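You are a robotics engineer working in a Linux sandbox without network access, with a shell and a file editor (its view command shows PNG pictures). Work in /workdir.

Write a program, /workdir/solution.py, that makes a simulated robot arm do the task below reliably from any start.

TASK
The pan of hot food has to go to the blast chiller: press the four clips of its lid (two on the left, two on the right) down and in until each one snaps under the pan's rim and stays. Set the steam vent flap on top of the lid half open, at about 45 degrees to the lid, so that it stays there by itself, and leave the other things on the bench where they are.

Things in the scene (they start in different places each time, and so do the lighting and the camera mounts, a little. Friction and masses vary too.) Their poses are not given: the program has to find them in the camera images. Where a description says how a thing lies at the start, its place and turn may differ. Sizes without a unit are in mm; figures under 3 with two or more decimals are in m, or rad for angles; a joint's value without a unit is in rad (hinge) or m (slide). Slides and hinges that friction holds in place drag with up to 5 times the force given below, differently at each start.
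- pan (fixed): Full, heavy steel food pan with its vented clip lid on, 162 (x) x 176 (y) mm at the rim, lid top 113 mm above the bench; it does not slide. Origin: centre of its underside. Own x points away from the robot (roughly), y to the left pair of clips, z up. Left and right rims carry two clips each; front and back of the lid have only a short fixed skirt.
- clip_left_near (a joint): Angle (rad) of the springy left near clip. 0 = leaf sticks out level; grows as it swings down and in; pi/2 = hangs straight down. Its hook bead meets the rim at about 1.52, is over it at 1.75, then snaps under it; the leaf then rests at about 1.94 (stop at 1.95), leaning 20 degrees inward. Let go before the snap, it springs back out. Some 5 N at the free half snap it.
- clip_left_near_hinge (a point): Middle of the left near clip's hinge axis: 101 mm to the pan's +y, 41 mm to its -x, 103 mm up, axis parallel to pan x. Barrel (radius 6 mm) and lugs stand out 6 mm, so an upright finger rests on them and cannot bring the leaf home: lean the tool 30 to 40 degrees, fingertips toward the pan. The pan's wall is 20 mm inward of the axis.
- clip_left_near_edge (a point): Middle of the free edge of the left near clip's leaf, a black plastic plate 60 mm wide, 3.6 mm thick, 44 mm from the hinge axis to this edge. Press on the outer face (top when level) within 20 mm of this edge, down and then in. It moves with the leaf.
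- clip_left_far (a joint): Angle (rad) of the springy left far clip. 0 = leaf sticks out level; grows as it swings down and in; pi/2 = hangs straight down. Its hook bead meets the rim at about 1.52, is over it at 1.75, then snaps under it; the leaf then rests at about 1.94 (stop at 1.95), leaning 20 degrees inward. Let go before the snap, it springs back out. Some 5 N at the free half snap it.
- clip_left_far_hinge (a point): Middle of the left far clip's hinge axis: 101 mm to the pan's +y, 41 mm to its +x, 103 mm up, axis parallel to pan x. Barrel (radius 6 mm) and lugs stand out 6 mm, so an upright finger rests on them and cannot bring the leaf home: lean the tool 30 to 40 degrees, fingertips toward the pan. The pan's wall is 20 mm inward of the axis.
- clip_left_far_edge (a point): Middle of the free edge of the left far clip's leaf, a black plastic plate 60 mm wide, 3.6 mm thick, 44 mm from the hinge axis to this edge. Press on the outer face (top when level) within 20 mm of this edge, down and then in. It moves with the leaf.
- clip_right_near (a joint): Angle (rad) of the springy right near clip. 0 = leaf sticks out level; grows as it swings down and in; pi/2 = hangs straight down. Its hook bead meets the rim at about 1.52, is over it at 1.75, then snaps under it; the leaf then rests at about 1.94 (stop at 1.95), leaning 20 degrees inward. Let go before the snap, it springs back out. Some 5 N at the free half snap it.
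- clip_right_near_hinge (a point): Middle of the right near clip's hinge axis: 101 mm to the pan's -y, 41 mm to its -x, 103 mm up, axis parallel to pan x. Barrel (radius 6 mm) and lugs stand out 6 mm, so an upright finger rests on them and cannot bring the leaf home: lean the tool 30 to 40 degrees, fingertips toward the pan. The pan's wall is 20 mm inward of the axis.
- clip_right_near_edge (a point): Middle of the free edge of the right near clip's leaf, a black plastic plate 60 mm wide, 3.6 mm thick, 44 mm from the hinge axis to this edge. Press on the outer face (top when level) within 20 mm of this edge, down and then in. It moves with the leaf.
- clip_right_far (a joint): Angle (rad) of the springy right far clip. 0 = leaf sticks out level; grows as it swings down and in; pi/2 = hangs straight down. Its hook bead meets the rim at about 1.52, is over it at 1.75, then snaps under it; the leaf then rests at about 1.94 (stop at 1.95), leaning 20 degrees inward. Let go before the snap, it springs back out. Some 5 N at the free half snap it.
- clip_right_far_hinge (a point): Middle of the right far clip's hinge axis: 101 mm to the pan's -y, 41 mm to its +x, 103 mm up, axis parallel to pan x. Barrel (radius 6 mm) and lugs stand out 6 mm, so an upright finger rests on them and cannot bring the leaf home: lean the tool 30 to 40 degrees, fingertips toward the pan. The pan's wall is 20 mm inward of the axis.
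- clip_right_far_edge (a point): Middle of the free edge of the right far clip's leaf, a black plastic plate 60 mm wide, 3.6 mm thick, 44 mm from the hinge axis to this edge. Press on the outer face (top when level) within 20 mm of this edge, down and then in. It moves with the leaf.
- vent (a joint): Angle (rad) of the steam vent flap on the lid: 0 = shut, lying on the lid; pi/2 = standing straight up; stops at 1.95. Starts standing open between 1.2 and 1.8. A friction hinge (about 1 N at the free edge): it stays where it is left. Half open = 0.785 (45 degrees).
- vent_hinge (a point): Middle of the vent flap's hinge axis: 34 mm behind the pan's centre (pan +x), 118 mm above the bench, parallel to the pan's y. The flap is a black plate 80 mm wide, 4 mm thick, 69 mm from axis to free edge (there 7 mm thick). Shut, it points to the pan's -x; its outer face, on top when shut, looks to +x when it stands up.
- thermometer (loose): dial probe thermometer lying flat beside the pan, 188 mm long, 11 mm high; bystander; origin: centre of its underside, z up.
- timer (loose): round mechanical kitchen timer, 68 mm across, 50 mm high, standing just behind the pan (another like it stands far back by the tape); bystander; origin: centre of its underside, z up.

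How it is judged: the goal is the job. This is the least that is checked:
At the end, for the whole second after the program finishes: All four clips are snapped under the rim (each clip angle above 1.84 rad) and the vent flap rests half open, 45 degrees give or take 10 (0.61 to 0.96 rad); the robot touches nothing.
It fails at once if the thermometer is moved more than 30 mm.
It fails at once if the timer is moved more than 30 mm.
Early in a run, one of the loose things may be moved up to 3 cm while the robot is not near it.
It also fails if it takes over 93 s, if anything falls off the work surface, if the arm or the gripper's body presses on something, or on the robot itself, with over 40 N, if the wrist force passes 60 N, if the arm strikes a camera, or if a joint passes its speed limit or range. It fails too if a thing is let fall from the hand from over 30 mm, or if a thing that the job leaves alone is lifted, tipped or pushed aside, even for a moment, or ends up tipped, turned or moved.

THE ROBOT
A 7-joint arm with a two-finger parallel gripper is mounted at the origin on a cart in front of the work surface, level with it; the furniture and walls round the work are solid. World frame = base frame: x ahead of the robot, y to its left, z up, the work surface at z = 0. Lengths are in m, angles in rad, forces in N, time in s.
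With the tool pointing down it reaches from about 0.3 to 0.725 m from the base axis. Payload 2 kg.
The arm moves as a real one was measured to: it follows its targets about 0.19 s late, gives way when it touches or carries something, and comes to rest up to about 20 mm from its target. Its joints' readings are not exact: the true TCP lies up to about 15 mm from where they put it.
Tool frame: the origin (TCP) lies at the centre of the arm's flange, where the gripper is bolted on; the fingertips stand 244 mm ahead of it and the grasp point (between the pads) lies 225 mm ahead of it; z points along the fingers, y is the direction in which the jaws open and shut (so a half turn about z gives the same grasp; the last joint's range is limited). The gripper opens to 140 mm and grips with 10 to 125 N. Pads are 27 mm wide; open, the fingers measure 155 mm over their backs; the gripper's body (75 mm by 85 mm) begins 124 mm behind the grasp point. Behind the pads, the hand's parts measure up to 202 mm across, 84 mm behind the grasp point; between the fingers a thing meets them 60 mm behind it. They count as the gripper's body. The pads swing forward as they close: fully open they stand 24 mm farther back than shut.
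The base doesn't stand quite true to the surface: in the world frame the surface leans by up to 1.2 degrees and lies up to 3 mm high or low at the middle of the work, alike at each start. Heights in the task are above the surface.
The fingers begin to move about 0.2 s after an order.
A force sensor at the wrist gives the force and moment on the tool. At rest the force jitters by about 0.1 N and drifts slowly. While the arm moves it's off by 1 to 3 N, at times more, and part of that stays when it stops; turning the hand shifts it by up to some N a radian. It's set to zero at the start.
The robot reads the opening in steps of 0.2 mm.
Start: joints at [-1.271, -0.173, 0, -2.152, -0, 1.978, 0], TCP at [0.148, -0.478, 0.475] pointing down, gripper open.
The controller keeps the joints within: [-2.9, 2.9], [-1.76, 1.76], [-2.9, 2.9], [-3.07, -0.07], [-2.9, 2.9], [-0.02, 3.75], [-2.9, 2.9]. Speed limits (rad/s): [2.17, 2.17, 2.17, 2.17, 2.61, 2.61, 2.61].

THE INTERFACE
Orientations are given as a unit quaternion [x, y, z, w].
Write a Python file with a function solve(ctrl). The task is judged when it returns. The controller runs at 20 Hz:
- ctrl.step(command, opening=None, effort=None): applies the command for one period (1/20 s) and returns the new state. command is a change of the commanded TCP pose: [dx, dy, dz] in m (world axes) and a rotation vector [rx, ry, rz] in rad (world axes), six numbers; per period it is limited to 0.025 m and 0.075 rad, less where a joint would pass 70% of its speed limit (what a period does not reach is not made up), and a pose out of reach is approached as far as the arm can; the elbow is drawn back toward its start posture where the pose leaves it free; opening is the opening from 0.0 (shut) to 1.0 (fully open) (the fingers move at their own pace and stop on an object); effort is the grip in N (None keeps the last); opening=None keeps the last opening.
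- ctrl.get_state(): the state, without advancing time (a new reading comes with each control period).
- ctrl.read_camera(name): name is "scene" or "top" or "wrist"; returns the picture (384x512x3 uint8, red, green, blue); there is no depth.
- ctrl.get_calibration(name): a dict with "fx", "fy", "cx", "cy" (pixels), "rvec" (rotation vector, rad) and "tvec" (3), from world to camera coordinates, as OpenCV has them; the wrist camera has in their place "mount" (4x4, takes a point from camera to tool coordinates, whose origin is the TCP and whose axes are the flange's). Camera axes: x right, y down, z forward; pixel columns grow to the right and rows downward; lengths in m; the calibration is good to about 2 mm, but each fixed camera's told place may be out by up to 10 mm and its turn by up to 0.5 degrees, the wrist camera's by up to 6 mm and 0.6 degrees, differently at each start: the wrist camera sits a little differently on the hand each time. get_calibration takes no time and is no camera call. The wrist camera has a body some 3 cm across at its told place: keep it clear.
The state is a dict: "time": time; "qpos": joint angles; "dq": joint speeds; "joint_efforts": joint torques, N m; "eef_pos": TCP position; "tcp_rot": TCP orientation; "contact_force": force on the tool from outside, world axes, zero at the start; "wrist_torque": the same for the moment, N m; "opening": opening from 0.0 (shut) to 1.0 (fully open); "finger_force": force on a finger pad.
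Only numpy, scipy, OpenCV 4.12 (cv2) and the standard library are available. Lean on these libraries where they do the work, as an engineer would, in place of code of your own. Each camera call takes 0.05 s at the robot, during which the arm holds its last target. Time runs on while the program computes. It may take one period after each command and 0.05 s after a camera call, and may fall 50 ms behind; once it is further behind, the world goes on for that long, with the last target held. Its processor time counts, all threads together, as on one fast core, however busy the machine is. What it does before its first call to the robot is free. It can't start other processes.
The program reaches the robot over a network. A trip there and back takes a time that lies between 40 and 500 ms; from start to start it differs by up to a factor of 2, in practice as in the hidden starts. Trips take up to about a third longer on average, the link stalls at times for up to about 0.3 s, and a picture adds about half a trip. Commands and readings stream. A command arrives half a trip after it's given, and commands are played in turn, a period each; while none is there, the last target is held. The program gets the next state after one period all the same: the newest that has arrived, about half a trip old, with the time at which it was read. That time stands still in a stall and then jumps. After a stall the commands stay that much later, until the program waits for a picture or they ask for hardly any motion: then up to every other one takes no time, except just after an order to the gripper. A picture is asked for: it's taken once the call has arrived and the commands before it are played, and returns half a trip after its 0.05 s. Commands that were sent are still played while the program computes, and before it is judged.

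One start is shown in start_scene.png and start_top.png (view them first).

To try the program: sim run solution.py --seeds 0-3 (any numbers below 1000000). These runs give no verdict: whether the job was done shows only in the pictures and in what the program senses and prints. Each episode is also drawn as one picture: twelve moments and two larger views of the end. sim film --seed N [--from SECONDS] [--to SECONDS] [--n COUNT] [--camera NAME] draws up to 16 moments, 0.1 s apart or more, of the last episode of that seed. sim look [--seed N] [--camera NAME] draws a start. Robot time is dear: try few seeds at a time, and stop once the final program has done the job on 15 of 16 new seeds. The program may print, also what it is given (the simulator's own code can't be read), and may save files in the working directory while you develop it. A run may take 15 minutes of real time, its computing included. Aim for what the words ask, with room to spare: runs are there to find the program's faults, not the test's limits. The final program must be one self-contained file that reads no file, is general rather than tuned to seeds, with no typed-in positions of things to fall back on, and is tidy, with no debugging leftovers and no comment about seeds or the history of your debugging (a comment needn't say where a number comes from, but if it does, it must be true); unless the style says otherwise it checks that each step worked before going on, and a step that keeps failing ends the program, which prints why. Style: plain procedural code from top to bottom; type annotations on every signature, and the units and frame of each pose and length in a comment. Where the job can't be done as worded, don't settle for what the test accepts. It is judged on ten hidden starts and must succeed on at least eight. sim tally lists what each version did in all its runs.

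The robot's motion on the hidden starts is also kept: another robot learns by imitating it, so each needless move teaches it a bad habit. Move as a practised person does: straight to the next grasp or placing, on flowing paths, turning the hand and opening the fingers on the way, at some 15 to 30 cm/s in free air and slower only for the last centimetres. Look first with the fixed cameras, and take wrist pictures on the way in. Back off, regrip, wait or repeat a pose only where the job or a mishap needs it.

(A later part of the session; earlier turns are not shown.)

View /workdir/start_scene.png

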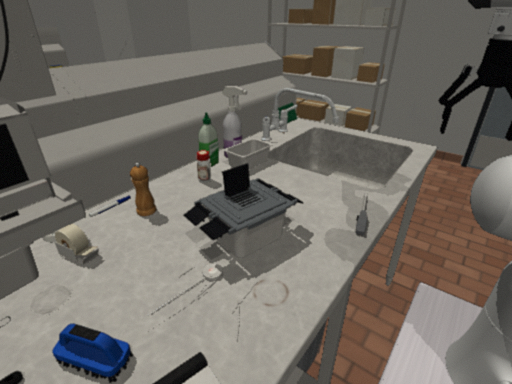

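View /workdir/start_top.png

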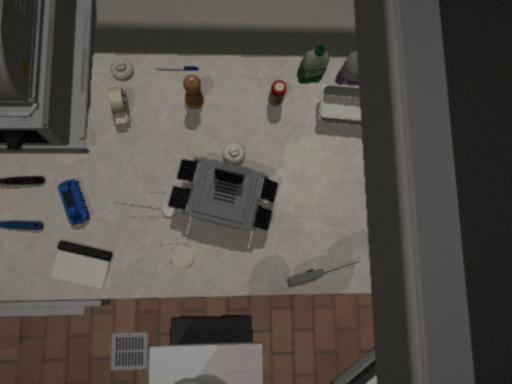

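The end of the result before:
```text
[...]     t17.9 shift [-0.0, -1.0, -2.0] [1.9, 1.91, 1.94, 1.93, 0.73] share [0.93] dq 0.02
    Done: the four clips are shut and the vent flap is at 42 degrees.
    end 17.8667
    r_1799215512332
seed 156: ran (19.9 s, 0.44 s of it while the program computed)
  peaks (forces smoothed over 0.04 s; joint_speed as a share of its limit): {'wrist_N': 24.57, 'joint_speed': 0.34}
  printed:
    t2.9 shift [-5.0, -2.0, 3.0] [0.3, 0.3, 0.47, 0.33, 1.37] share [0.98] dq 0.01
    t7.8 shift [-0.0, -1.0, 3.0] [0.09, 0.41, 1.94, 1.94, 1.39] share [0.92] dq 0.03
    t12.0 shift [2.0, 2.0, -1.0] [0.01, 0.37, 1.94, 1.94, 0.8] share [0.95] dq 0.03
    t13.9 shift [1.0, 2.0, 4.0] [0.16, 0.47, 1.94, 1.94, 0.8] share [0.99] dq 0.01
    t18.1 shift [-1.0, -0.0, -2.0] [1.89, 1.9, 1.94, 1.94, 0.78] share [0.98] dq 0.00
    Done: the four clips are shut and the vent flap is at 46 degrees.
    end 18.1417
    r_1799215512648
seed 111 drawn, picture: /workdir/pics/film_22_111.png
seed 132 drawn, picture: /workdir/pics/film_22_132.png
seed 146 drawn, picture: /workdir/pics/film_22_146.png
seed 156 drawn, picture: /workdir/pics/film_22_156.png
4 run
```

```bash
cd /workdir; cat > sc.py <<'E'
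from an import *
def scene_angle(L):
    c=dict(L['scene_c']);W=make_pose(Rotation.from_rotvec(c['rvec']),c['tvec']);l=[l for l in L['looks']][-3]
    T=tool_in_world(l[1]);pan=l[4];img=log_grey(L['mid']);j=l[5]
    hand=[project(transform(W@T,p),c) for p in hand_parts(HALF_GAP,TIP_Z)];sh=PAN_SHADES+[HAND]*7
    sh=[GREY if s in(SLOT,GRILLE) else s for s in sh]
    def draw(v):
        P=W@pan@make_pose(Rotation.from_rotvec(v[3:6]),v[:3]);return [project(transform(P,p),c) for p in pan_parts(v[6:])]+hand
    v=np.r_[np.zeros(6),j];sl=best_slide(img,draw(v),sh,14);c['cx']+=sl[0];c['cy']+=sl[1]
    v,s=align(img,draw,sh,v,np.array([.01]*3+[.01]*3+[.2]*5),(4,3,2,2))
    o=cv2.resize((255*(L['mid']/255)**.6).astype(np.uint8),None,fx=5,fy=5,interpolation=cv2.INTER_CUBIC);ow,w,n=outline(draw(v),sh,img.shape);p=w@np.vstack(draw(v))
    for q in p: cv2.circle(o,tuple(np.round((q+.5)*5).astype(int).tolist()),2,(255,0,0),-1)
    m=(project(transform(W@pan,LID_CENTRE),c)*5).astype(int)
    return np.degrees(v[10]),np.degrees(j[4]),s,o[m[1]-250:m[1]+250,m[0]-300:m[0]+300]
if __name__=='__main__':
    o=[]
    for k in range(-int(sys.argv[1]),0):
        r=scene_angle(load(k));print(k,'scene %.1f wrist %.1f share %.2f'%r[:3]);o.append(r[3])
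    sheet(o,4,'b.png')
E
python3 sc.py 4; python3 an.py -2
```

View /workdir/a.png

View /workdir/b.png

```text
-4 scene 41.4 wrist 42.3 share 0.95
-3 scene 44.4 wrist 46.0 share 0.96
-2 scene 48.2 wrist 48.8 share 0.88
-1 scene 48.9 wrist 50.1 share 0.96
2.7083 0.01 [ 414.7 -207.2  113.6]
7.7 0.03 [ 424.  -211.6  115.6]
11.4 0.03 [ 426.3 -209.5  117.1]
13.5417 0.01 [ 428.9 -203.8  122.2]
17.7833 0.01 [ 427.8 -205.6  119.4]
```

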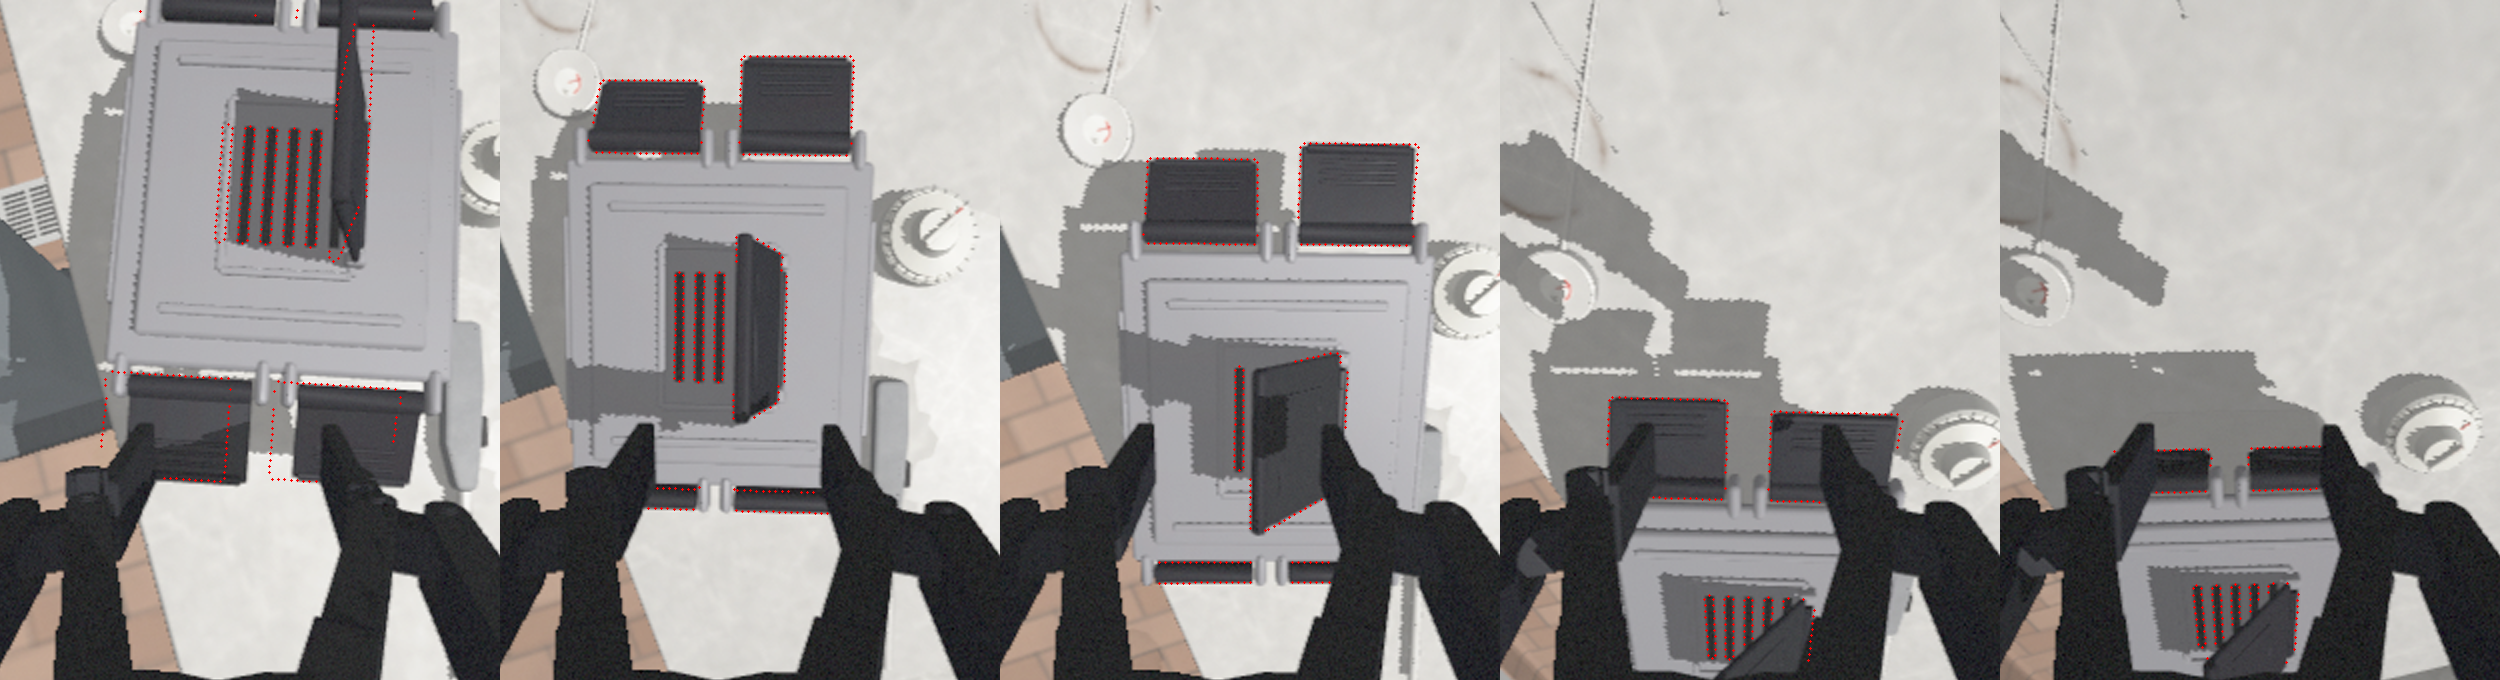

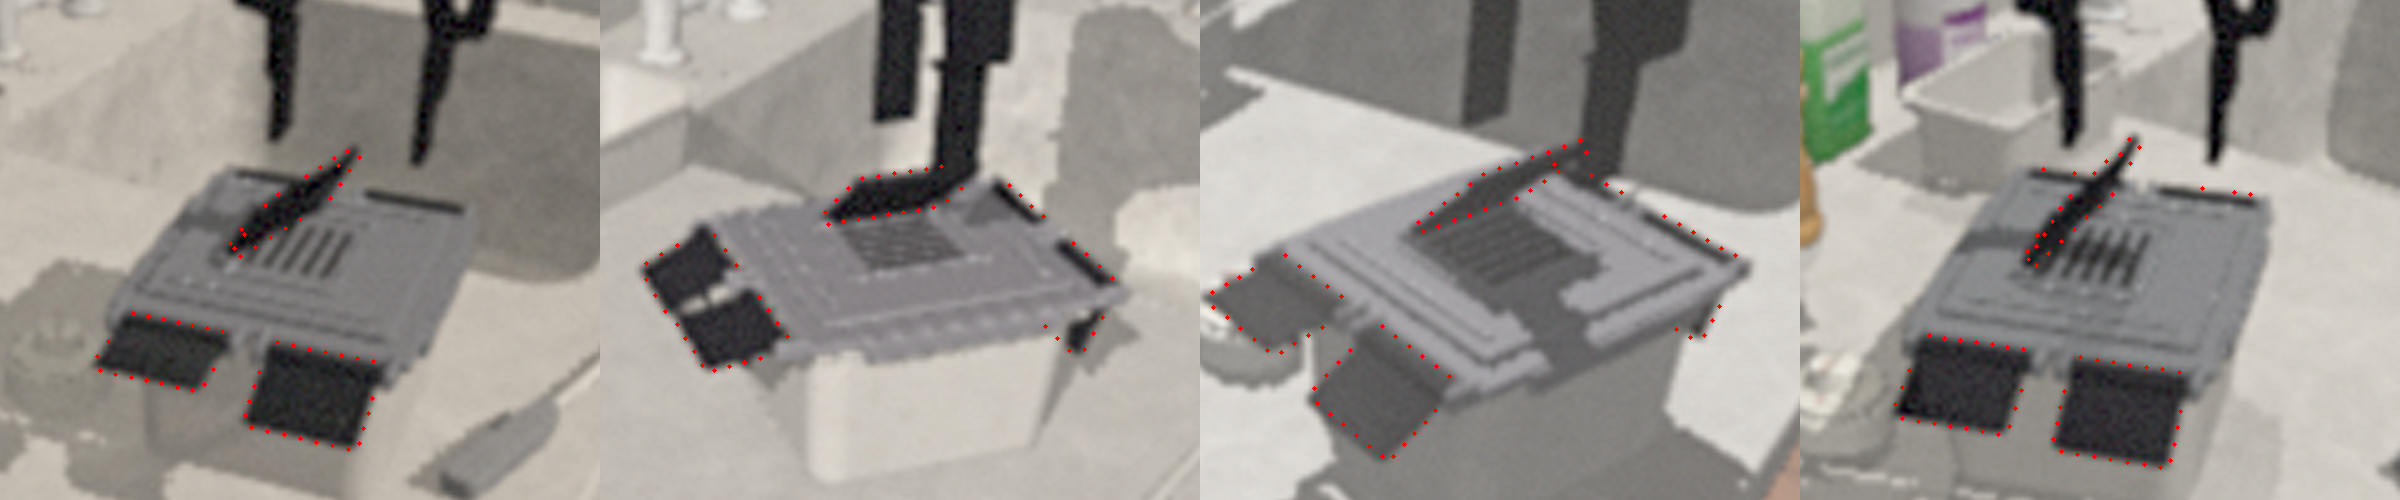

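```bash
cd /workdir; python3 - <<'E'
from ed import ed
ed(
("""    values, _ = align(image, draw, shades, values, spread, (6, 4))
    values[3:5] = 0
    values[6:] = scan_joints(image, lambda angles: draw(np.r_[values[:6], angles]), shades, joints)
""","""    # The clips come first: from afar one slot looks like the next, and the flap's angle is open.
    values, _ = align(image, draw, CLIPS_ONLY + [HAND] * len(hand), values, spread, (12, 6))
    values[3:5] = 0
    scanned = scan_joints(image, lambda angles: draw(np.r_[values[:6], angles]), shades, joints)
    values[6:] = np.where(settled, joints, scanned)
"""),
("JOINT_PARTS = ","CLIPS_ONLY = [BLACK] * 8 + [GREY] * 7 + [HIDING] * 3\nJOINT_PARTS = "),
("joints: np.ndarray,\n            reach: int)","joints: np.ndarray,\n            settled: np.ndarray, reach: int)"),
("The pan is sought within `reach` (pixels). Also returns the share of its outline that fits.","The pan is sought within `reach` (pixels), and each joint that is not `settled` over its\n    whole range. Also returns the share of the pan's outline that fits."),
("""            fits.append(fit_pan(picture, job["lens"], np.linalg.inv(tool) @ job["pan"], guess, job["reach"]))""",
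"""            fits.append(fit_pan(picture, job["lens"], np.linalg.inv(tool) @ job["pan"], guess,
                                job["settled"], job["reach"]))"""),
(""""reach": 48, "aim": start @ TIP_IN_TOOL, "trim\"""",""""settled": np.zeros(5, bool), "reach": 48,\n            "aim": start @ TIP_IN_TOOL, "trim\""""),
("CLIP_CAUGHT):\n            return","CLIP_CAUGHT):\n            job[\"settled\"][PAIR[side]] = True\n            return"),
("VENT_TOLERANCE:\n            return","VENT_TOLERANCE:\n            job[\"settled\"][VENT] = True\n            return"),
("np.linspace(0.0, 0.8, 25)","np.linspace(0.0, 0.7, 25)"),
("0.6, 0.8  # share","0.65, 0.85  # share"),
)
s=open('solution.py').read()
import re
s=re.sub(r'\bHAND\b','HIDING',s)
open('solution.py','w').write(s);ed()
E
sed -i 's/\bHAND\b/HIDING/g' an.py sc.py v.py
cat > st.py <<'E'
from an import *
np.set_printoptions(precision=2)
rng=np.random.default_rng(0);F=sorted(glob.glob('d/r_*'));bad=0;n=0;E={i:[] for i in range(5)}
for k in range(int(sys.argv[1]),len(F)):
    L=load(k);ls=L['looks']
    if len(ls)!=5: continue
    for i,(im,s,p0,j0,p,j,lens) in enumerate(ls):
        T=tool_in_world(s);g=j0.copy();st=np.array([0,0,i>1,i>1,i>2],bool)
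        if i>=1:g[2:4]=1.94
        if i==2:g[4]=.785
        if i==4:g[:2]=1.94
        ref=p if not(i==0 and j0[0]==.3 and np.linalg.norm(p[:3,3]-ls[1][4][:3,3])>.012) else ls[1][4]
        for t in range(6):
            a=[.022,.008][i>0];pp=ref@make_pose(Rotation.from_rotvec(rng.uniform(-1,1,3)*[.015,.015,[.06,.015][i>0]]),rng.uniform(-1,1,3)*[a,a,.008])
            pt,jj,sh=fit_pan(im,lens,np.linalg.inv(T)@pp,g,st,48 if i==0 else 20)
            e=(transform(np.linalg.inv(ref)@T@pt,LID_CENTRE)-LID_CENTRE)*1000;n+=1;E[i].append(np.r_[e,np.degrees(jj[4]-j[4]),sh])
            if abs(e).max()>5.5 or sh<.8 or ((jj[:4]>1.3)!=(g[:4]>1.3)).any():bad+=1;print(k,i,e,jj,round(sh,2))
print(bad,n)
for i in E:print(i,np.mean(E[i],0),np.std(E[i],0))
E
OMP_NUM_THREADS=1 python3 st.py 1
```

```text
3 3 [-0.36 -5.97 -3.86] [0.06 0.31 1.94 1.94 0.68] 1.0
3 3 [-0.38 -6.   -3.9 ] [0.06 0.31 1.94 1.94 0.68] 1.0
3 3 [-0.37 -6.02 -3.87] [0.06 0.31 1.94 1.94 0.68] 1.0
3 3 [-0.35 -5.96 -3.82] [0.06 0.32 1.94 1.94 0.68] 1.0
3 3 [-0.37 -6.02 -3.87] [0.06 0.31 1.94 1.94 0.68] 1.0
3 3 [-0.35 -5.94 -3.78] [0.06 0.31 1.94 1.94 0.68] 1.0
6 270
0 [ 0.08  0.11 -0.46 -1.19  0.97] [0.2  0.23 0.7  4.42 0.01]
1 [ 0.02 -0.02 -0.09  0.61  0.94] [0.05 0.12 0.15 1.35 0.01]
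2 [-0.02 -0.05 -0.08  1.57  0.95] [0.09 0.07 0.16 1.56 0.02]
3 [-0.04 -0.42 -0.71  0.13  0.98] [0.12 2.12 1.2  0.64 0.02]
4 [-0.05 -0.25 -0.56  0.48  0.96] [0.07 0.87 0.65 1.44 0.02]
```

```bash
cd /workdir; python3 - <<'E'
from ed import ed
ed(
("""    gone, last_time, unloaded = 0.0, state["time"], state["contact_force"]
""","""    unloaded = state["contact_force"]
    gone, stale = 0.0, 0  # m along the path; periods without a new reading
"""),
("""            if state["time"] > last_time and np.linalg.norm(force) < TOUCH_FORCE:""","""            if stale > 1:
                speed = 0.0  # the link has stalled: do not push on blindly
            elif np.linalg.norm(force) < TOUCH_FORCE:"""),
("""            last_time = state["time"]
""",""),
("""        state = ctrl.step(difference(target, job["target"]), opening=OPENING)
        job["target"] = target
""","""        last_time = state["time"]
        state = ctrl.step(difference(target, job["target"]), opening=OPENING)
        stale = 0 if state["time"] > last_time else stale + 1
        job["target"] = target
"""),
("""    for _ in range(ATTEMPTS):
        mount, share = fit_mount(ctrl.read_camera("wrist"), lens)
        if share > MIN_FIT:
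            break
    else:
        raise StepFailed("the wrist camera does not show the fingertips")
    return {"lens": {**lens, "mount": mount}, ""","""    mount, share = fit_mount(ctrl.read_camera("wrist"), lens)
    if share > MIN_FIT:  # otherwise the told mount has to do
        lens = {**lens, "mount": mount}
    return {"lens": lens, """),
)
from an import *
D=pickle.load(open(sorted(glob.glob('d/cap*'))[3],'rb'));P=np.load('d/poses.npy');o=[]
for r in P:
    p,s=find_pan(cv2.imread('pics/look_%d.png'%r[4])[...,::-1].copy(),D['top_c']);o.append([s,np.hypot(*(p[:2,3]-r[1:3]))*1000,abs(np.degrees(np.arctan2(p[1,0],p[0,0])-r[3]))])
o=np.array(o);print(np.sort(o[:,0])[:5].tolist(),o.max(0))
print([round(fit_mount(load(k)['ev'][1][1],load(k)['wrist_c'])[1],2) for k in range(11)])
E
cat dev.py > fault.py; cat >> fault.py <<'E'
_pc=press_clips;_cs=closing_speed;_n={}
def press_clips(ctrl,job,side):
    if side in _n: return _pc(ctrl,job,side)
    _n[side]=1
    move(ctrl,job,[(clip_pose(side,.033,0,.36),.1),(clip_pose(side,.02,-.028,.45),.1),(clip_pose(side,.008,-.035,.5),.1)])
_pf=push_flap
def push_flap(ctrl,job):
    global VENT_GOAL
    if 'v' not in _n: _n['v']=1;VENT_GOAL=.52
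    _pf(ctrl,job);VENT_GOAL=.785
E
sim run fault.py --seeds 5,7
```

View /workdir/pics/film_22_132.png

```text
[0.6452692151069641, 0.7575878500938416, 0.780275285243988, 0.8015750646591187, 0.8138031363487244] [0.9 4.5 2.5]
[0.99, 0.99, 0.99, 0.99, 0.97, 1.0, 0.88, 0.92, 1.0, 0.67, 1.0]
seed 5: ran (26.03 s, 0.47 s of it while the program computed)
  peaks (forces smoothed over 0.04 s; joint_speed as a share of its limit): {'wrist_N': 15.08, 'joint_speed': 0.27}
  printed:
    t3.4 shift [8.0, -12.0, 5.0] [0.3, 0.3, 0.08, 0.06, 1.29] share [0.96] dq 0.01
    t6.7 shift [-1.0, -2.0, 3.0] [-0.05, 0.16, 1.94, 1.94, 1.31] share [0.92] dq 0.06
    t11.5 shift [2.0, 4.0, 0.0] [-0.12, 0.14, 1.94, 1.94, 0.9] share [0.95] dq 0.03
    t15.8 shift [-0.0, 0.0, -0.0] [-0.15, 0.13, 1.94, 1.94, 0.9] share [0.97] dq 0.03
    t20.1 shift [0.0, 0.0, 0.0] [-0.12, 0.12, 1.94, 1.94, 0.9] share [0.96] dq 0.03
    t24.3 shift [-0.0, 0.0, -0.0] [-0.11, 0.13, 1.94, 1.94, 0.9] share [0.93] dq 0.03
    Stopped: the vent flap stays at 52 degrees.
    end 24.2667
    r_1799215654314
seed 7: ran (24.96 s, 0.74 s of it while the program computed)
  peaks (forces smoothed over 0.04 s; joint_speed as a share of its limit): {'wrist_N': 37.81, 'joint_speed': 0.36}
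  printed:
    t3.7 shift [2.0, -13.0, 3.0] [0.3, 0.3, 0.04, 0.42, 1.66] share [0.95] dq 0.06
    t7.0 shift [1.0, -1.0, 3.0] [0.11, 0.47, 1.94, 1.93, 1.67] share [0.94] dq 0.05
    t12.3 shift [2.0, 5.0, 1.0] [0.05, 0.45, 1.94, 1.93, 0.86] share [0.96] dq 0.01
    t14.3 shift [1.0, 6.0, 6.0] [0.18, 0.61, 1.94, 1.93, 0.86] share [0.95] dq 0.01
    t17.1 shift [-0.0, -12.0, -9.0] [0.87, 0.16, 1.94, 1.93, 0.83] share [0.49, 0.89] dq 0.01
    t18.6 shift [0.0, -6.0, -2.0] [0.27, 0.25, 1.94, 1.93, 0.83] share [0.53, 0.61, 0.9] dq 0.00
    t23.1 shift [-1.0, 15.0, 6.0] [1.95, 1.96, 1.94, 1.93, 0.89] share [0.85, 0.85] dq 0.00
    Done: the four clips are shut and the vent flap is at 49 degrees.
    end 23.15
    r_1799215655972
seed 5 drawn, picture: /workdir/pics/film_24_5.png
seed 7 drawn, picture: /workdir/pics/film_24_7.png
2 run
```

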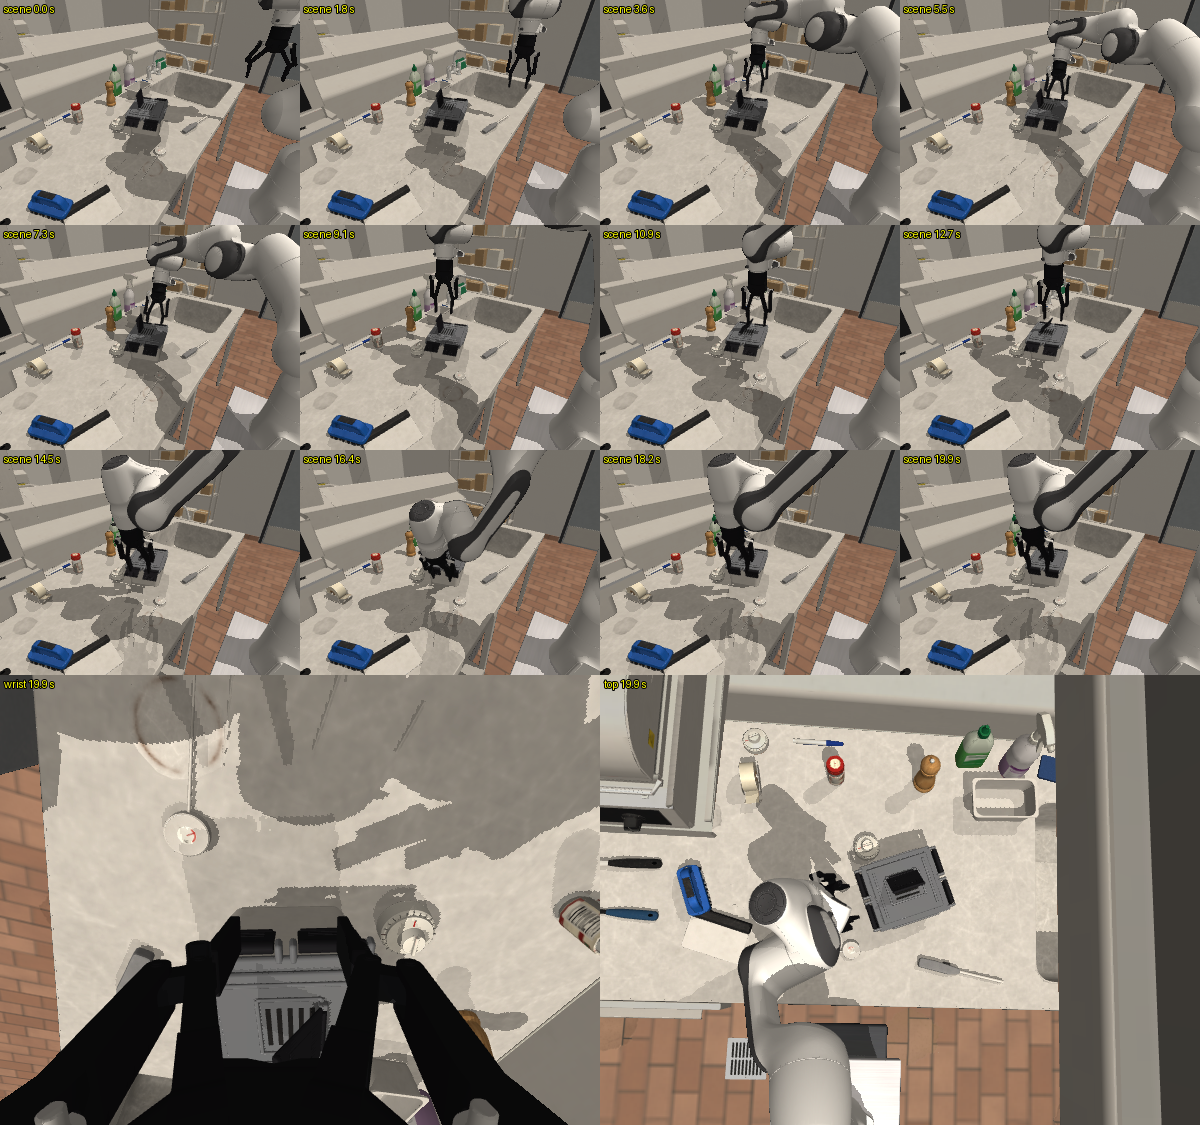

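```bash
cd /workdir; python3 an.py -2 >/dev/null; cp a.png b.png; python3 an.py -1 >/dev/null; python3 - <<'E'
from an import *
a=cv2.imread('a.png');b=cv2.imread('b.png');cv2.imwrite('a.png',np.vstack([b[:680],a]))
L=load(9);im=L['ev'][1][1];c=L['wrist_c'];m,sh=fit_mount(im,c);print(sh,(m-c['mount'])[:3,3]*1000)
s=[project(transform(np.linalg.inv(m),p),c) for p in hand_parts(.07,.22)];ow,w,n=outline(s,[1,1]+[5]*5,(384,512))
o=cv2.resize((255*(im/255)**.6).astype(np.uint8),None,fx=4,fy=4,interpolation=cv2.INTER_CUBIC)
for q in w@np.vstack(s): cv2.circle(o,tuple(np.round((q+.5)*4).astype(int).tolist()),2,(255,0,0),-1)
cv2.imwrite('b.png',o[700:1200,400:1600,::-1])
E
```

View /workdir/a.png

View /workdir/b.png

```text
0.6666666666666666 [-3.2  6.  -1.4]
```

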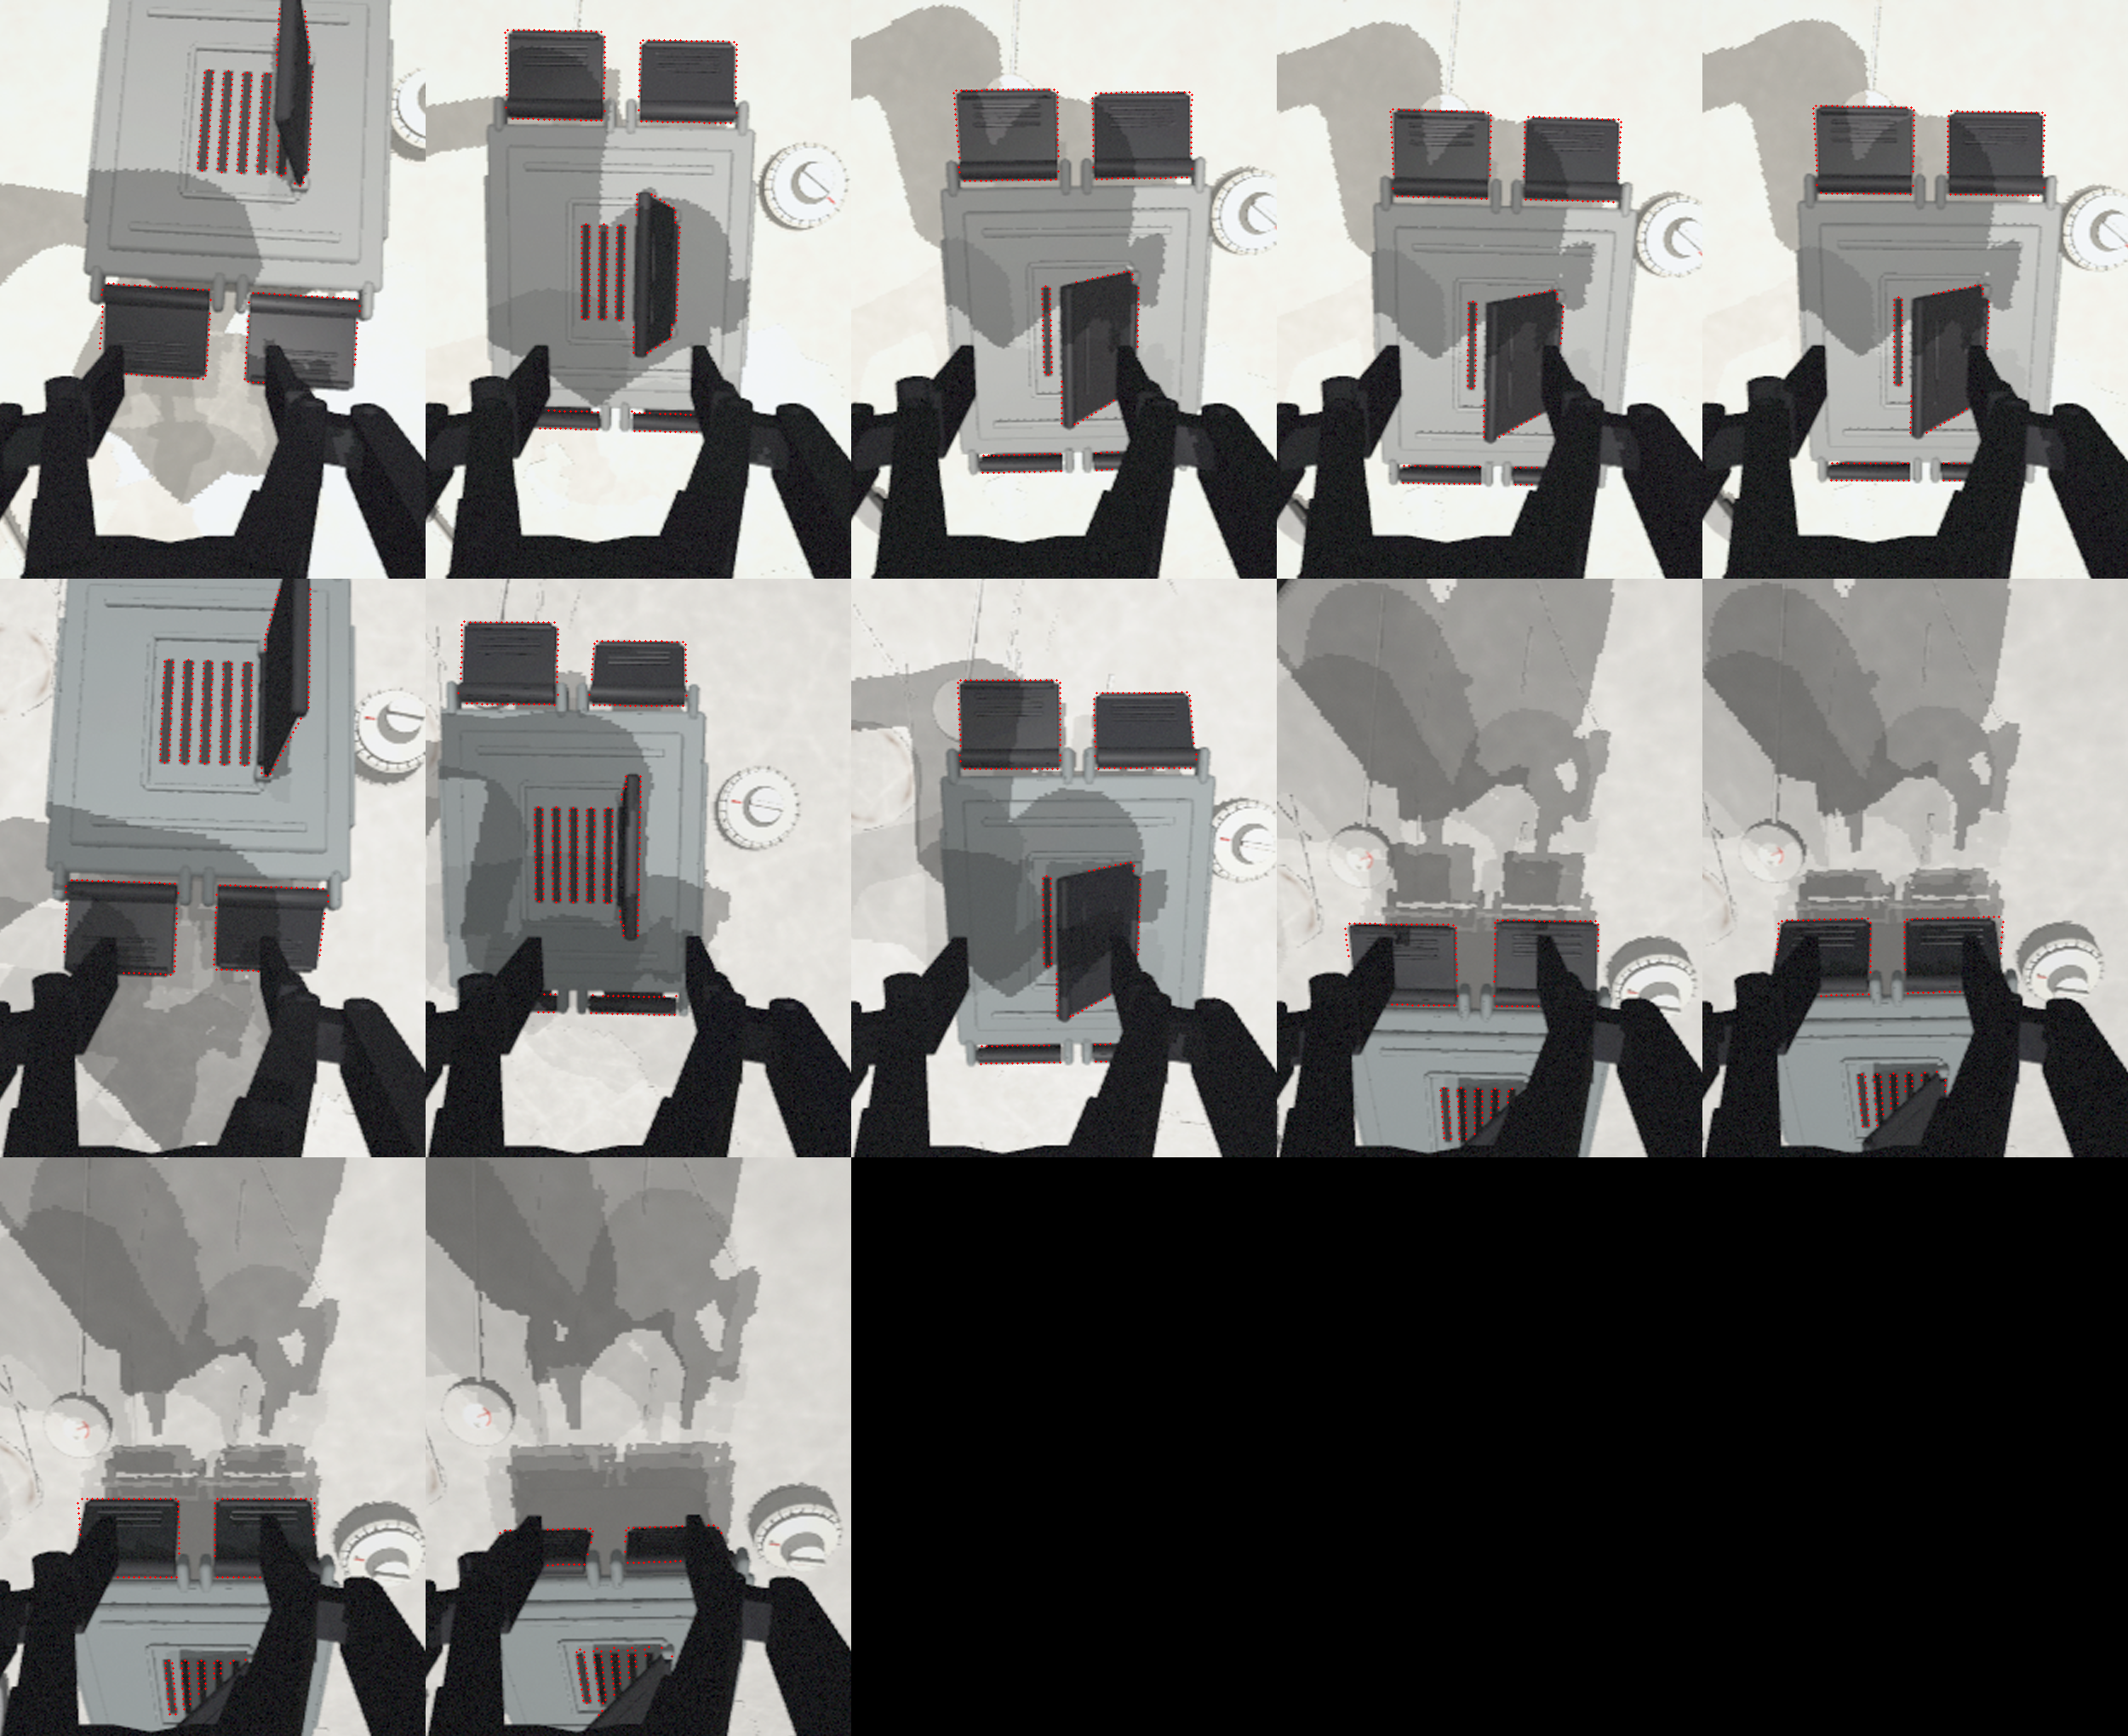

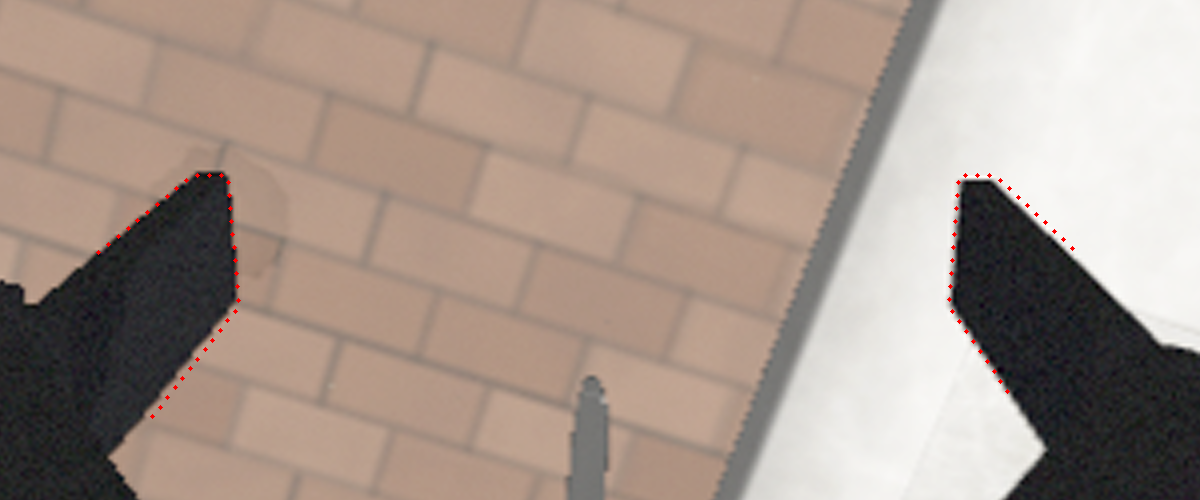

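```bash
cd /workdir; python3 an.py -2 3 4 5 6| cut -c1-150; sim film --seed 7 --from 15 --to 19 --n 8 --camera wrist
```

```text
3.35 0.01 [ 621.9 -168.3  118.2]
6.675 0.06 [ 621.2 -170.3  121.2]
11.25 0.03 [ 623.3 -166.   121.2]
15.5333 0.03 [ 623.  -165.8  120.8]
19.8083 0.03 [ 623.  -165.8  121.2]
24.0 0.03 [ 622.8 -165.8  121. ]
3 6.79 [  3.  -52.2 191.9] [  6.1 -50.6 183.8] rot [ 0.9 -0.5  0.7] trim [-0.3 -0.3  0.7] F [ 1.2 -0.4 -0.1]
3 6.89 [  4.3 -47.3 190.6] [  6.1 -51.1 183.7] rot [ 1.6 -0.3  0.7] trim [-0.7 -0.4  1.9] F [ 1.  -0.   0.1]
3 6.99 [  5.4 -38.4 188. ] [  6.1 -50.7 183.7] rot [3.  0.1 0.9] trim [-1.1  0.   3.1] F [ 1.   0.  -0.1]
3 7.09 [  4.9 -30.  185. ] [  6.  -49.8 183.6] rot [3.9 0.5 1. ] trim [-1.4  0.4  4.2] F [ 0.9 -1.2  0.1]
3 7.19 [  3.  -22.4 181.9] [  5.7 -46.5 183.4] rot [3.7 0.8 1. ] trim [-1.6  0.8  5.3] F [ 0.8 -1.4  0.4]
3 7.29 [  0.3 -15.4 178.6] [  5.1 -38.  183.3] rot [2.7 0.9 0.9] trim [-1.7  1.   6.3] F [ 1.1 -0.8 -0.1]
3 7.39 [ -4.7  -9.1 175.3] [  4.3 -26.2 183.4] rot [1.4 0.8 0.8] trim [-1.6  1.2  6.8] F [ 2.  -0.3 -0.3]
3 7.49 [-13.   -4.2 171.9] [  2.8 -14.4 183.1] rot [0.5 0.8 0.7] trim [-1.8  1.1  6.6] F [1.8 1.4 0.4]
3 7.59 [-21.7  -1.1 168.2] [ -0.3  -5.2 181. ] rot [0.1 1.  0.6] trim [-2.1  0.6  5.9] F [1.5 0.4 0.3]
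3 7.69 [-28.7   0.2 164.2] [ -5.2   0.5 177. ] rot [-0.1  1.3  0.5] trim [-2.5 -0.3  5.2] F [1.1 0.1 0.2]
3 7.79 [-34.8   0.1 160.1] [-11.3   3.7 172.1] rot [-0.3  1.5  0.3] trim [-3.  -1.5  4.8] F [1.1 0.5 0.6]
3 7.89 [-39.2  -0.  156.2] [-17.   5. 168.] rot [-0.4  1.2  0.1] trim [-3.5 -2.7  4.7] F [2.3 0.4 1.7]
3 7.99 [-42.5  -0.  152.5] [-21.8   4.9 165.6] rot [-0.5  0.7  0.1] trim [-3.9 -3.7  5. ] F [2.9 1.8 0.8]
3 8.09 [-45.    0.  149.2] [-27.1   4.9 162.6] rot [-0.5  0.3  0.1] trim [-4.2 -4.5  5.2] F [2.8 2.5 1.9]
3 8.19 [-46.9  -0.  146.5] [-30.7   4.9 159.9] rot [-0.6 -0.3  0.2] trim [-4.4 -5.2  5.5] F [3.3 3.  2.3]
3 8.29 [-48.3  -0.  144.3] [-32.9   4.8 158. ] rot [-0.6 -0.8  0.3] trim [-4.4 -5.2  5.5] F [3.8 3.8 2.5]
3 8.39 [-49.5  -0.  142.3] [-34.1   4.8 156.7] rot [-0.5 -1.3  0.3] trim [-4.4 -5.2  5.5] F [4.6 4.2 2.9]
3 8.49 [-50.7  -0.  140.2] [-34.9   4.9 155.7] rot [-0.5 -1.6  0.4] trim [-4.4 -5.2  5.5] F [4.6 4.5 3.5]
3 8.59 [-52.   -0.  137.9] [-35.6   4.9 155. ] rot [-0.5 -1.9  0.4] trim [-4.4 -5.2  5.5] F [4.4 4.7 4.5]
3 8.69 [-53.3  -0.  135.4] [-36.2   4.9 154.3] rot [-0.6 -2.   0.4] trim [-4.4 -5.2  5.5] F [4.7 4.3 5. ]
3 8.79 [-54.6   0.  133. ] [-36.8   4.9 153.5] rot [-0.6 -2.2  0.4] trim [-4.4 -5.2  5.5] F [4.3 4.3 6.1]
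3 8.89 [-56.    0.  130.6] [-37.5   5.  152.7] rot [-0.6 -2.3  0.5] trim [-4.4 -5.2  5.5] F [4.2 4.2 6.9]
3 8.99 [-57.4  -0.  128.2] [-38.1   5.  151.9] rot [-0.6 -2.4  0.5] trim [-4.4 -5.2  5.5] F [4.  4.  7.6]
3 9.09 [-58.8  -0.  125.7] [-38.8   5.  151.1] rot [-0.6 -2.6  0.5] trim [-4.4 -5.2  5.5] F [3.8 4.4 8.4]
3 9.19 [-60.2   0.  123.3] [-39.4   5.1 150.3] rot [-0.6 -2.7  0.5] trim [-4.4 -5.2  5.5] F [4.2 4.5 9.3]
3 9.29 [-61.6  -0.  120.9] [-40.    5.1 149.5] rot [-0.6 -2.9  0.5] trim [-4.4 -5.2  5.5] F [ 4.2  4.3 10. ]
3 9.39 [-63.   -0.  118.5] [-40.5   5.1 148.6] rot [-0.6 -3.1  0.5] trim [-4.4 -5.2  5.5] F [ 4.   4.2 10.8]
3 9.49 [-64.4   0.  116. ] [-41.1   5.2 147.8] rot [-0.6 -3.2  0.5] trim [-4.4 -5.2  5.5] F [ 4.1  4.2 11.7]
3 9.59 [-65.7  -0.  113.6] [-41.6   5.2 147. ] rot [-0.6 -3.4  0.5] trim [-4.4 -5.2  5.5] F [ 4.   4.  12.4]
3 9.69 [-67.1   0.  111.2] [-42.1   5.3 146.2] rot [-0.5 -3.6  0.5] trim [-4.4 -5.2  5.5] F [ 4.1  4.4 13. ]
4 9.79 [-67.6  -0.1 110.4] [-42.6   5.3 145.4] rot [-0.5 -3.7  0.5] trim [-4.1 -4.9  5.1] F [ 4.3  4.4 13.5]
4 9.89 [-65.5  -0.5 114.6] [-43.1   5.4 144.5] rot [-0.5 -3.9  0.5] trim [-3.6 -4.2  4.4] F [ 3.7  4.4 14.4]
4 9.99 [-60.8  -1.3 123.3] [-43.5   5.4 143.8] rot [-0.5 -4.   0.5] trim [-3.1 -3.7  3.8] F [ 4.2  4.2 14.2]
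4 10.09 [-54.8  -1.7 133.8] [-43.6   5.5 143.8] rot [-0.5 -4.1  0.5] trim [-2.7 -3.2  3.3] F [ 4.6  4.5 13. ]
4 10.19 [-48.7  -1.5 144.1] [-43.4   5.6 144.1] rot [-0.3 -4.1  0.3] trim [-2.3 -2.7  2.9] F [4.1 4.6 9.7]
4 10.29 [-42.6  -0.4 154.2] [-42.    5.6 146.1] rot [-0.2 -4.1  0.1] trim [-2.  -2.4  2.5] F [4.1 4.4 6.1]
4 10.39 [-36.2   1.4 164.3] [-40.    4.9 150.4] rot [-0.2 -4.1 -0. ] trim [-1.7 -2.   2.1] F [5.  3.5 2. ]
4 10.49 [-28.5   3.9 175.3] [-39.1   2.3 154.4] rot [-0.4 -3.5 -0.3] trim [-1.5 -1.8  1.8] F [3.1 2.8 0.4]
4 10.59 [-21.6   6.3 184.3] [-38.5  -0.5 159.4] rot [-0.6 -2.6 -0.5] trim [-1.3 -1.5  1.6] F [ 2.   0.6 -0.3]
4 10.69 [-17.3   7.9 189.7] [-37.5  -2.4 165.9] rot [-0.8 -1.8 -0.7] trim [-1.1 -1.3  1.4] F [ 0.3  0.  -0.8]
4 10.79 [-17.   8. 190.] [-33.6  -2.2 174.4] rot [-0.9 -1.3 -0.8] trim [-1.  -1.2  1.3] F [ 0.9  0.3 -0.4]
4 10.89 [-17.   8. 190.] [-27.6  -0.2 183. ] rot [-0.9 -1.3 -0.7] trim [-1.  -1.2  1.3] F [ 1.  -0.2  0.2]
4 10.99 [-17.   8. 190.] [-22.8   1.9 188.4] rot [-0.9 -1.3 -0.6] trim [-1.  -1.2  1.3] F [1.3 0.5 0.7]
5 11.57 [-17.5   2.9 189.5] [-19.9  -1.7 186.7] rot [-1.  -1.  -0.6] trim [-0.8 -0.8  1.5] F [ 1.1  0.4 -0.2]
5 11.68 [-18.2  -2.7 186.8] [-19.9  -1.7 186.8] rot [-1.1 -1.1 -0.7] trim [-0.5 -0.2  1.9] F [ 1.   0.4 -0. ]
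5 11.78 [-19.4  -8.  183.4] [-19.9  -1.7 186.9] rot [-1.1 -1.1 -0.8] trim [-0.2 -0.3  2. ] F [ 0.9  0.6 -0.1]
5 11.88 [-20.8 -11.8 180.1] [-20.1  -2.9 186.7] rot [-1.2 -1.  -1. ] trim [ 0.1 -0.3  2. ] F [1.  0.5 0.3]
5 11.97 [-22.3 -14.1 176.9] [-20.1  -6.2 185.4] rot [-1.1 -0.9 -1. ] trim [ 0.4 -0.3  2. ] F [0.9 1.  0.6]
5 12.07 [-23.7 -15.  173.9] [-20.2 -10.8 183. ] rot [-1.  -0.7 -0.9] trim [ 0.5 -0.3  1.8] F [ 0.8  0.7 -0.2]
5 12.18 [-25.3 -13.7 171.1] [-20.5 -14.7 180.1] rot [-0.8 -0.4 -0.8] trim [ 0.5 -0.1  1.7] F [ 1.3 -0.   0.1]
5 12.28 [-27.2 -10.6 168.6] [-21.1 -17.  177.1] rot [-0.7 -0.1 -0.6] trim [0.3 0.2 1.5] F [ 1.1 -0.1  0. ]
5 12.38 [-29.1  -7.2 166.5] [-21.9 -17.3 174.3] rot [-0.6  0.2 -0.5] trim [0.1 0.7 1.5] F [ 1.2 -0.1  0.1]
5 12.47 [-30.9  -4.2 164.6] [-23.6 -16.6 171.6] rot [-0.4  0.5 -0.4] trim [-0.1  1.   1.5] F [1.4 0.4 0.1]
5 12.57 [-32.3  -2.2 163.1] [-26.1 -15.6 169.1] rot [-0.3  0.9 -0.4] trim [-0.2  1.3  1.7] F [ 0.7 -0.3  0.1]
5 12.68 [-33.3  -1.  161.9] [-28.9 -13.6 166.7] rot [-0.2  1.2 -0.3] trim [-0.   1.7  2. ] F [ 1.3 -0.2  0. ]
5 12.78 [-34.   -0.3 161. ] [-31.3 -10.7 164.4] rot [-0.2  1.4 -0. ] trim [0.3 2.1 2.4] F [0.9 0.1 0.6]
5 12.88 [-34.8   0.1 160.1] [-32.5  -7.8 162.4] rot [-0.1  1.5  0.2] trim [0.7 2.6 2.8] F [ 0.9  0.6 -0.1]
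5 12.97 [-36.    0.  159.1] [-32.1  -6.  161.1] rot [-0.   1.3  0.3] trim [1.  3.1 3.2] F [1.2 0.  0.4]
5 13.07 [-37.2   0.  158.1] [-31.4  -5.1 160.1] rot [-0.   1.1  0.4] trim [1.1 3.5 3.7] F [1.2 0.  0.9]
5 13.18 [-38.3  -0.  157.1] [-30.7  -4.4 159.1] rot [0.  0.9 0.5] trim [0.9 3.9 4.3] F [ 1.3 -0.5  0.6]
5 13.28 [-39.4  -0.  156.1] [-30.3  -4.  158.5] rot [0.1 0.6 0.5] trim [0.7 4.2 4.9] F [ 1.7 -0.7  1. ]
5 13.38 [-40.4  -0.  155. ] [-30.4  -3.9 158.3] rot [0.1 0.3 0.5] trim [0.3 4.6 5.6] F [ 2.  -0.7  0.5]
5 13.47 [-41.5  -0.  154. ] [-30.4  -3.8 158.1] rot [0.1 0.  0.5] trim [-0.1  4.9  6.3] F [ 2.5 -0.9  0.9]
5 13.57 [-42.5  -0.  152.9] [-30.5  -3.8 158. ] rot [ 0.2 -0.2  0.5] trim [-0.4  5.3  7. ] F [ 2.8 -1.2  0.5]
5 13.68 [-43.6  -0.  151.8] [-30.6  -3.7 157.8] rot [ 0.2 -0.5  0.5] trim [-0.8  5.7  7.8] F [ 3.5 -1.4  0.4]
5 13.78 [-44.7  -0.  150.7] [-30.7  -3.7 157.7] rot [ 0.2 -0.7  0.5] trim [-1.2  6.1  8.5] F [ 4.1 -1.5  0.4]
5 13.88 [-45.9  -0.  149.5] [-30.7  -3.6 157.6] rot [ 0.3 -0.9  0.5] trim [-1.6  6.5  9.2] F [ 4.6 -1.9  0.2]
5 13.97 [-47.2  -0.  148.2] [-30.8  -3.6 157.5] rot [ 0.3 -1.   0.5] trim [-2.   6.9  9.9] F [ 5.  -1.9  0.3]
5 14.07 [-48.6  -0.  146.7] [-31.1  -3.5 157.2] rot [ 0.3 -1.1  0.5] trim [-2.   6.9  9.9] F [ 5.4 -2.3  0.3]
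5 14.18 [-50.1  -0.  145.3] [-31.7  -3.5 156.8] rot [ 0.3 -1.   0.6] trim [-2.   6.9  9.9] F [ 5.4 -2.1  0.2]
5 14.28 [-51.6   0.  143.8] [-32.2  -3.5 156.3] rot [ 0.3 -1.1  0.6] trim [-2.   6.9  9.9] F [ 5.8 -2.3  0.7]
6 14.38 [-51.9  -0.1 143.3] [-32.8  -3.5 155.8] rot [ 0.3 -1.2  0.6] trim [-1.9  6.4  9.2] F [ 5.8 -2.4  0.9]
6 14.47 [-48.1  -0.7 146.3] [-33.3  -3.4 155.3] rot [ 0.3 -1.3  0.6] trim [-1.6  5.5  7.9] F [ 6.  -2.7  1.4]
6 14.57 [-40.5  -1.4 153. ] [-33.9  -3.4 154.7] rot [ 0.3 -1.4  0.6] trim [-1.4  4.8  6.9] F [ 5.9 -2.4  1.7]
6 14.68 [-32.6  -0.9 161.7] [-33.9  -3.4 154.7] rot [ 0.3 -1.4  0.6] trim [-1.2  4.1  5.9] F [ 5.8 -2.2  1.4]
6 14.78 [-26.    1.3 171.1] [-33.6  -3.4 155. ] rot [ 0.3 -1.5  0.6] trim [-1.   3.6  5.1] F [ 2.3 -1.   0.4]
6 14.88 [-20.4   4.6 181.5] [-33.2  -2.9 156.9] rot [ 0.3 -1.4  0.6] trim [-0.9  3.1  4.4] F [ 1.6 -0.  -0.6]
6 14.97 [-17.5   7.4 188.7] [-32.9  -1.6 162.8] rot [ 0.3 -1.1  0.7] trim [-0.8  2.7  3.8] F [ 0.6  0.1 -0.4]
6 15.07 [-17.   8. 190.] [-30.3   0.7 172.3] rot [ 0.3 -1.   0.9] trim [-0.7  2.5  3.6] F [ 0.6  0.7 -0.2]
6 15.18 [-17.   8. 190.] [-25.9   3.5 182.6] rot [ 0.3 -1.   1.1] trim [-0.7  2.5  3.6] F [0.7 0.2 0.6]
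6 15.28 [-17.   8. 190.] [-22.2   5.9 189.9] rot [ 0.3 -1.1  1.2] trim [-0.7  2.5  3.6] F [1.  0.1 0.5]
picture: /workdir/pics/part_0_7.png
```

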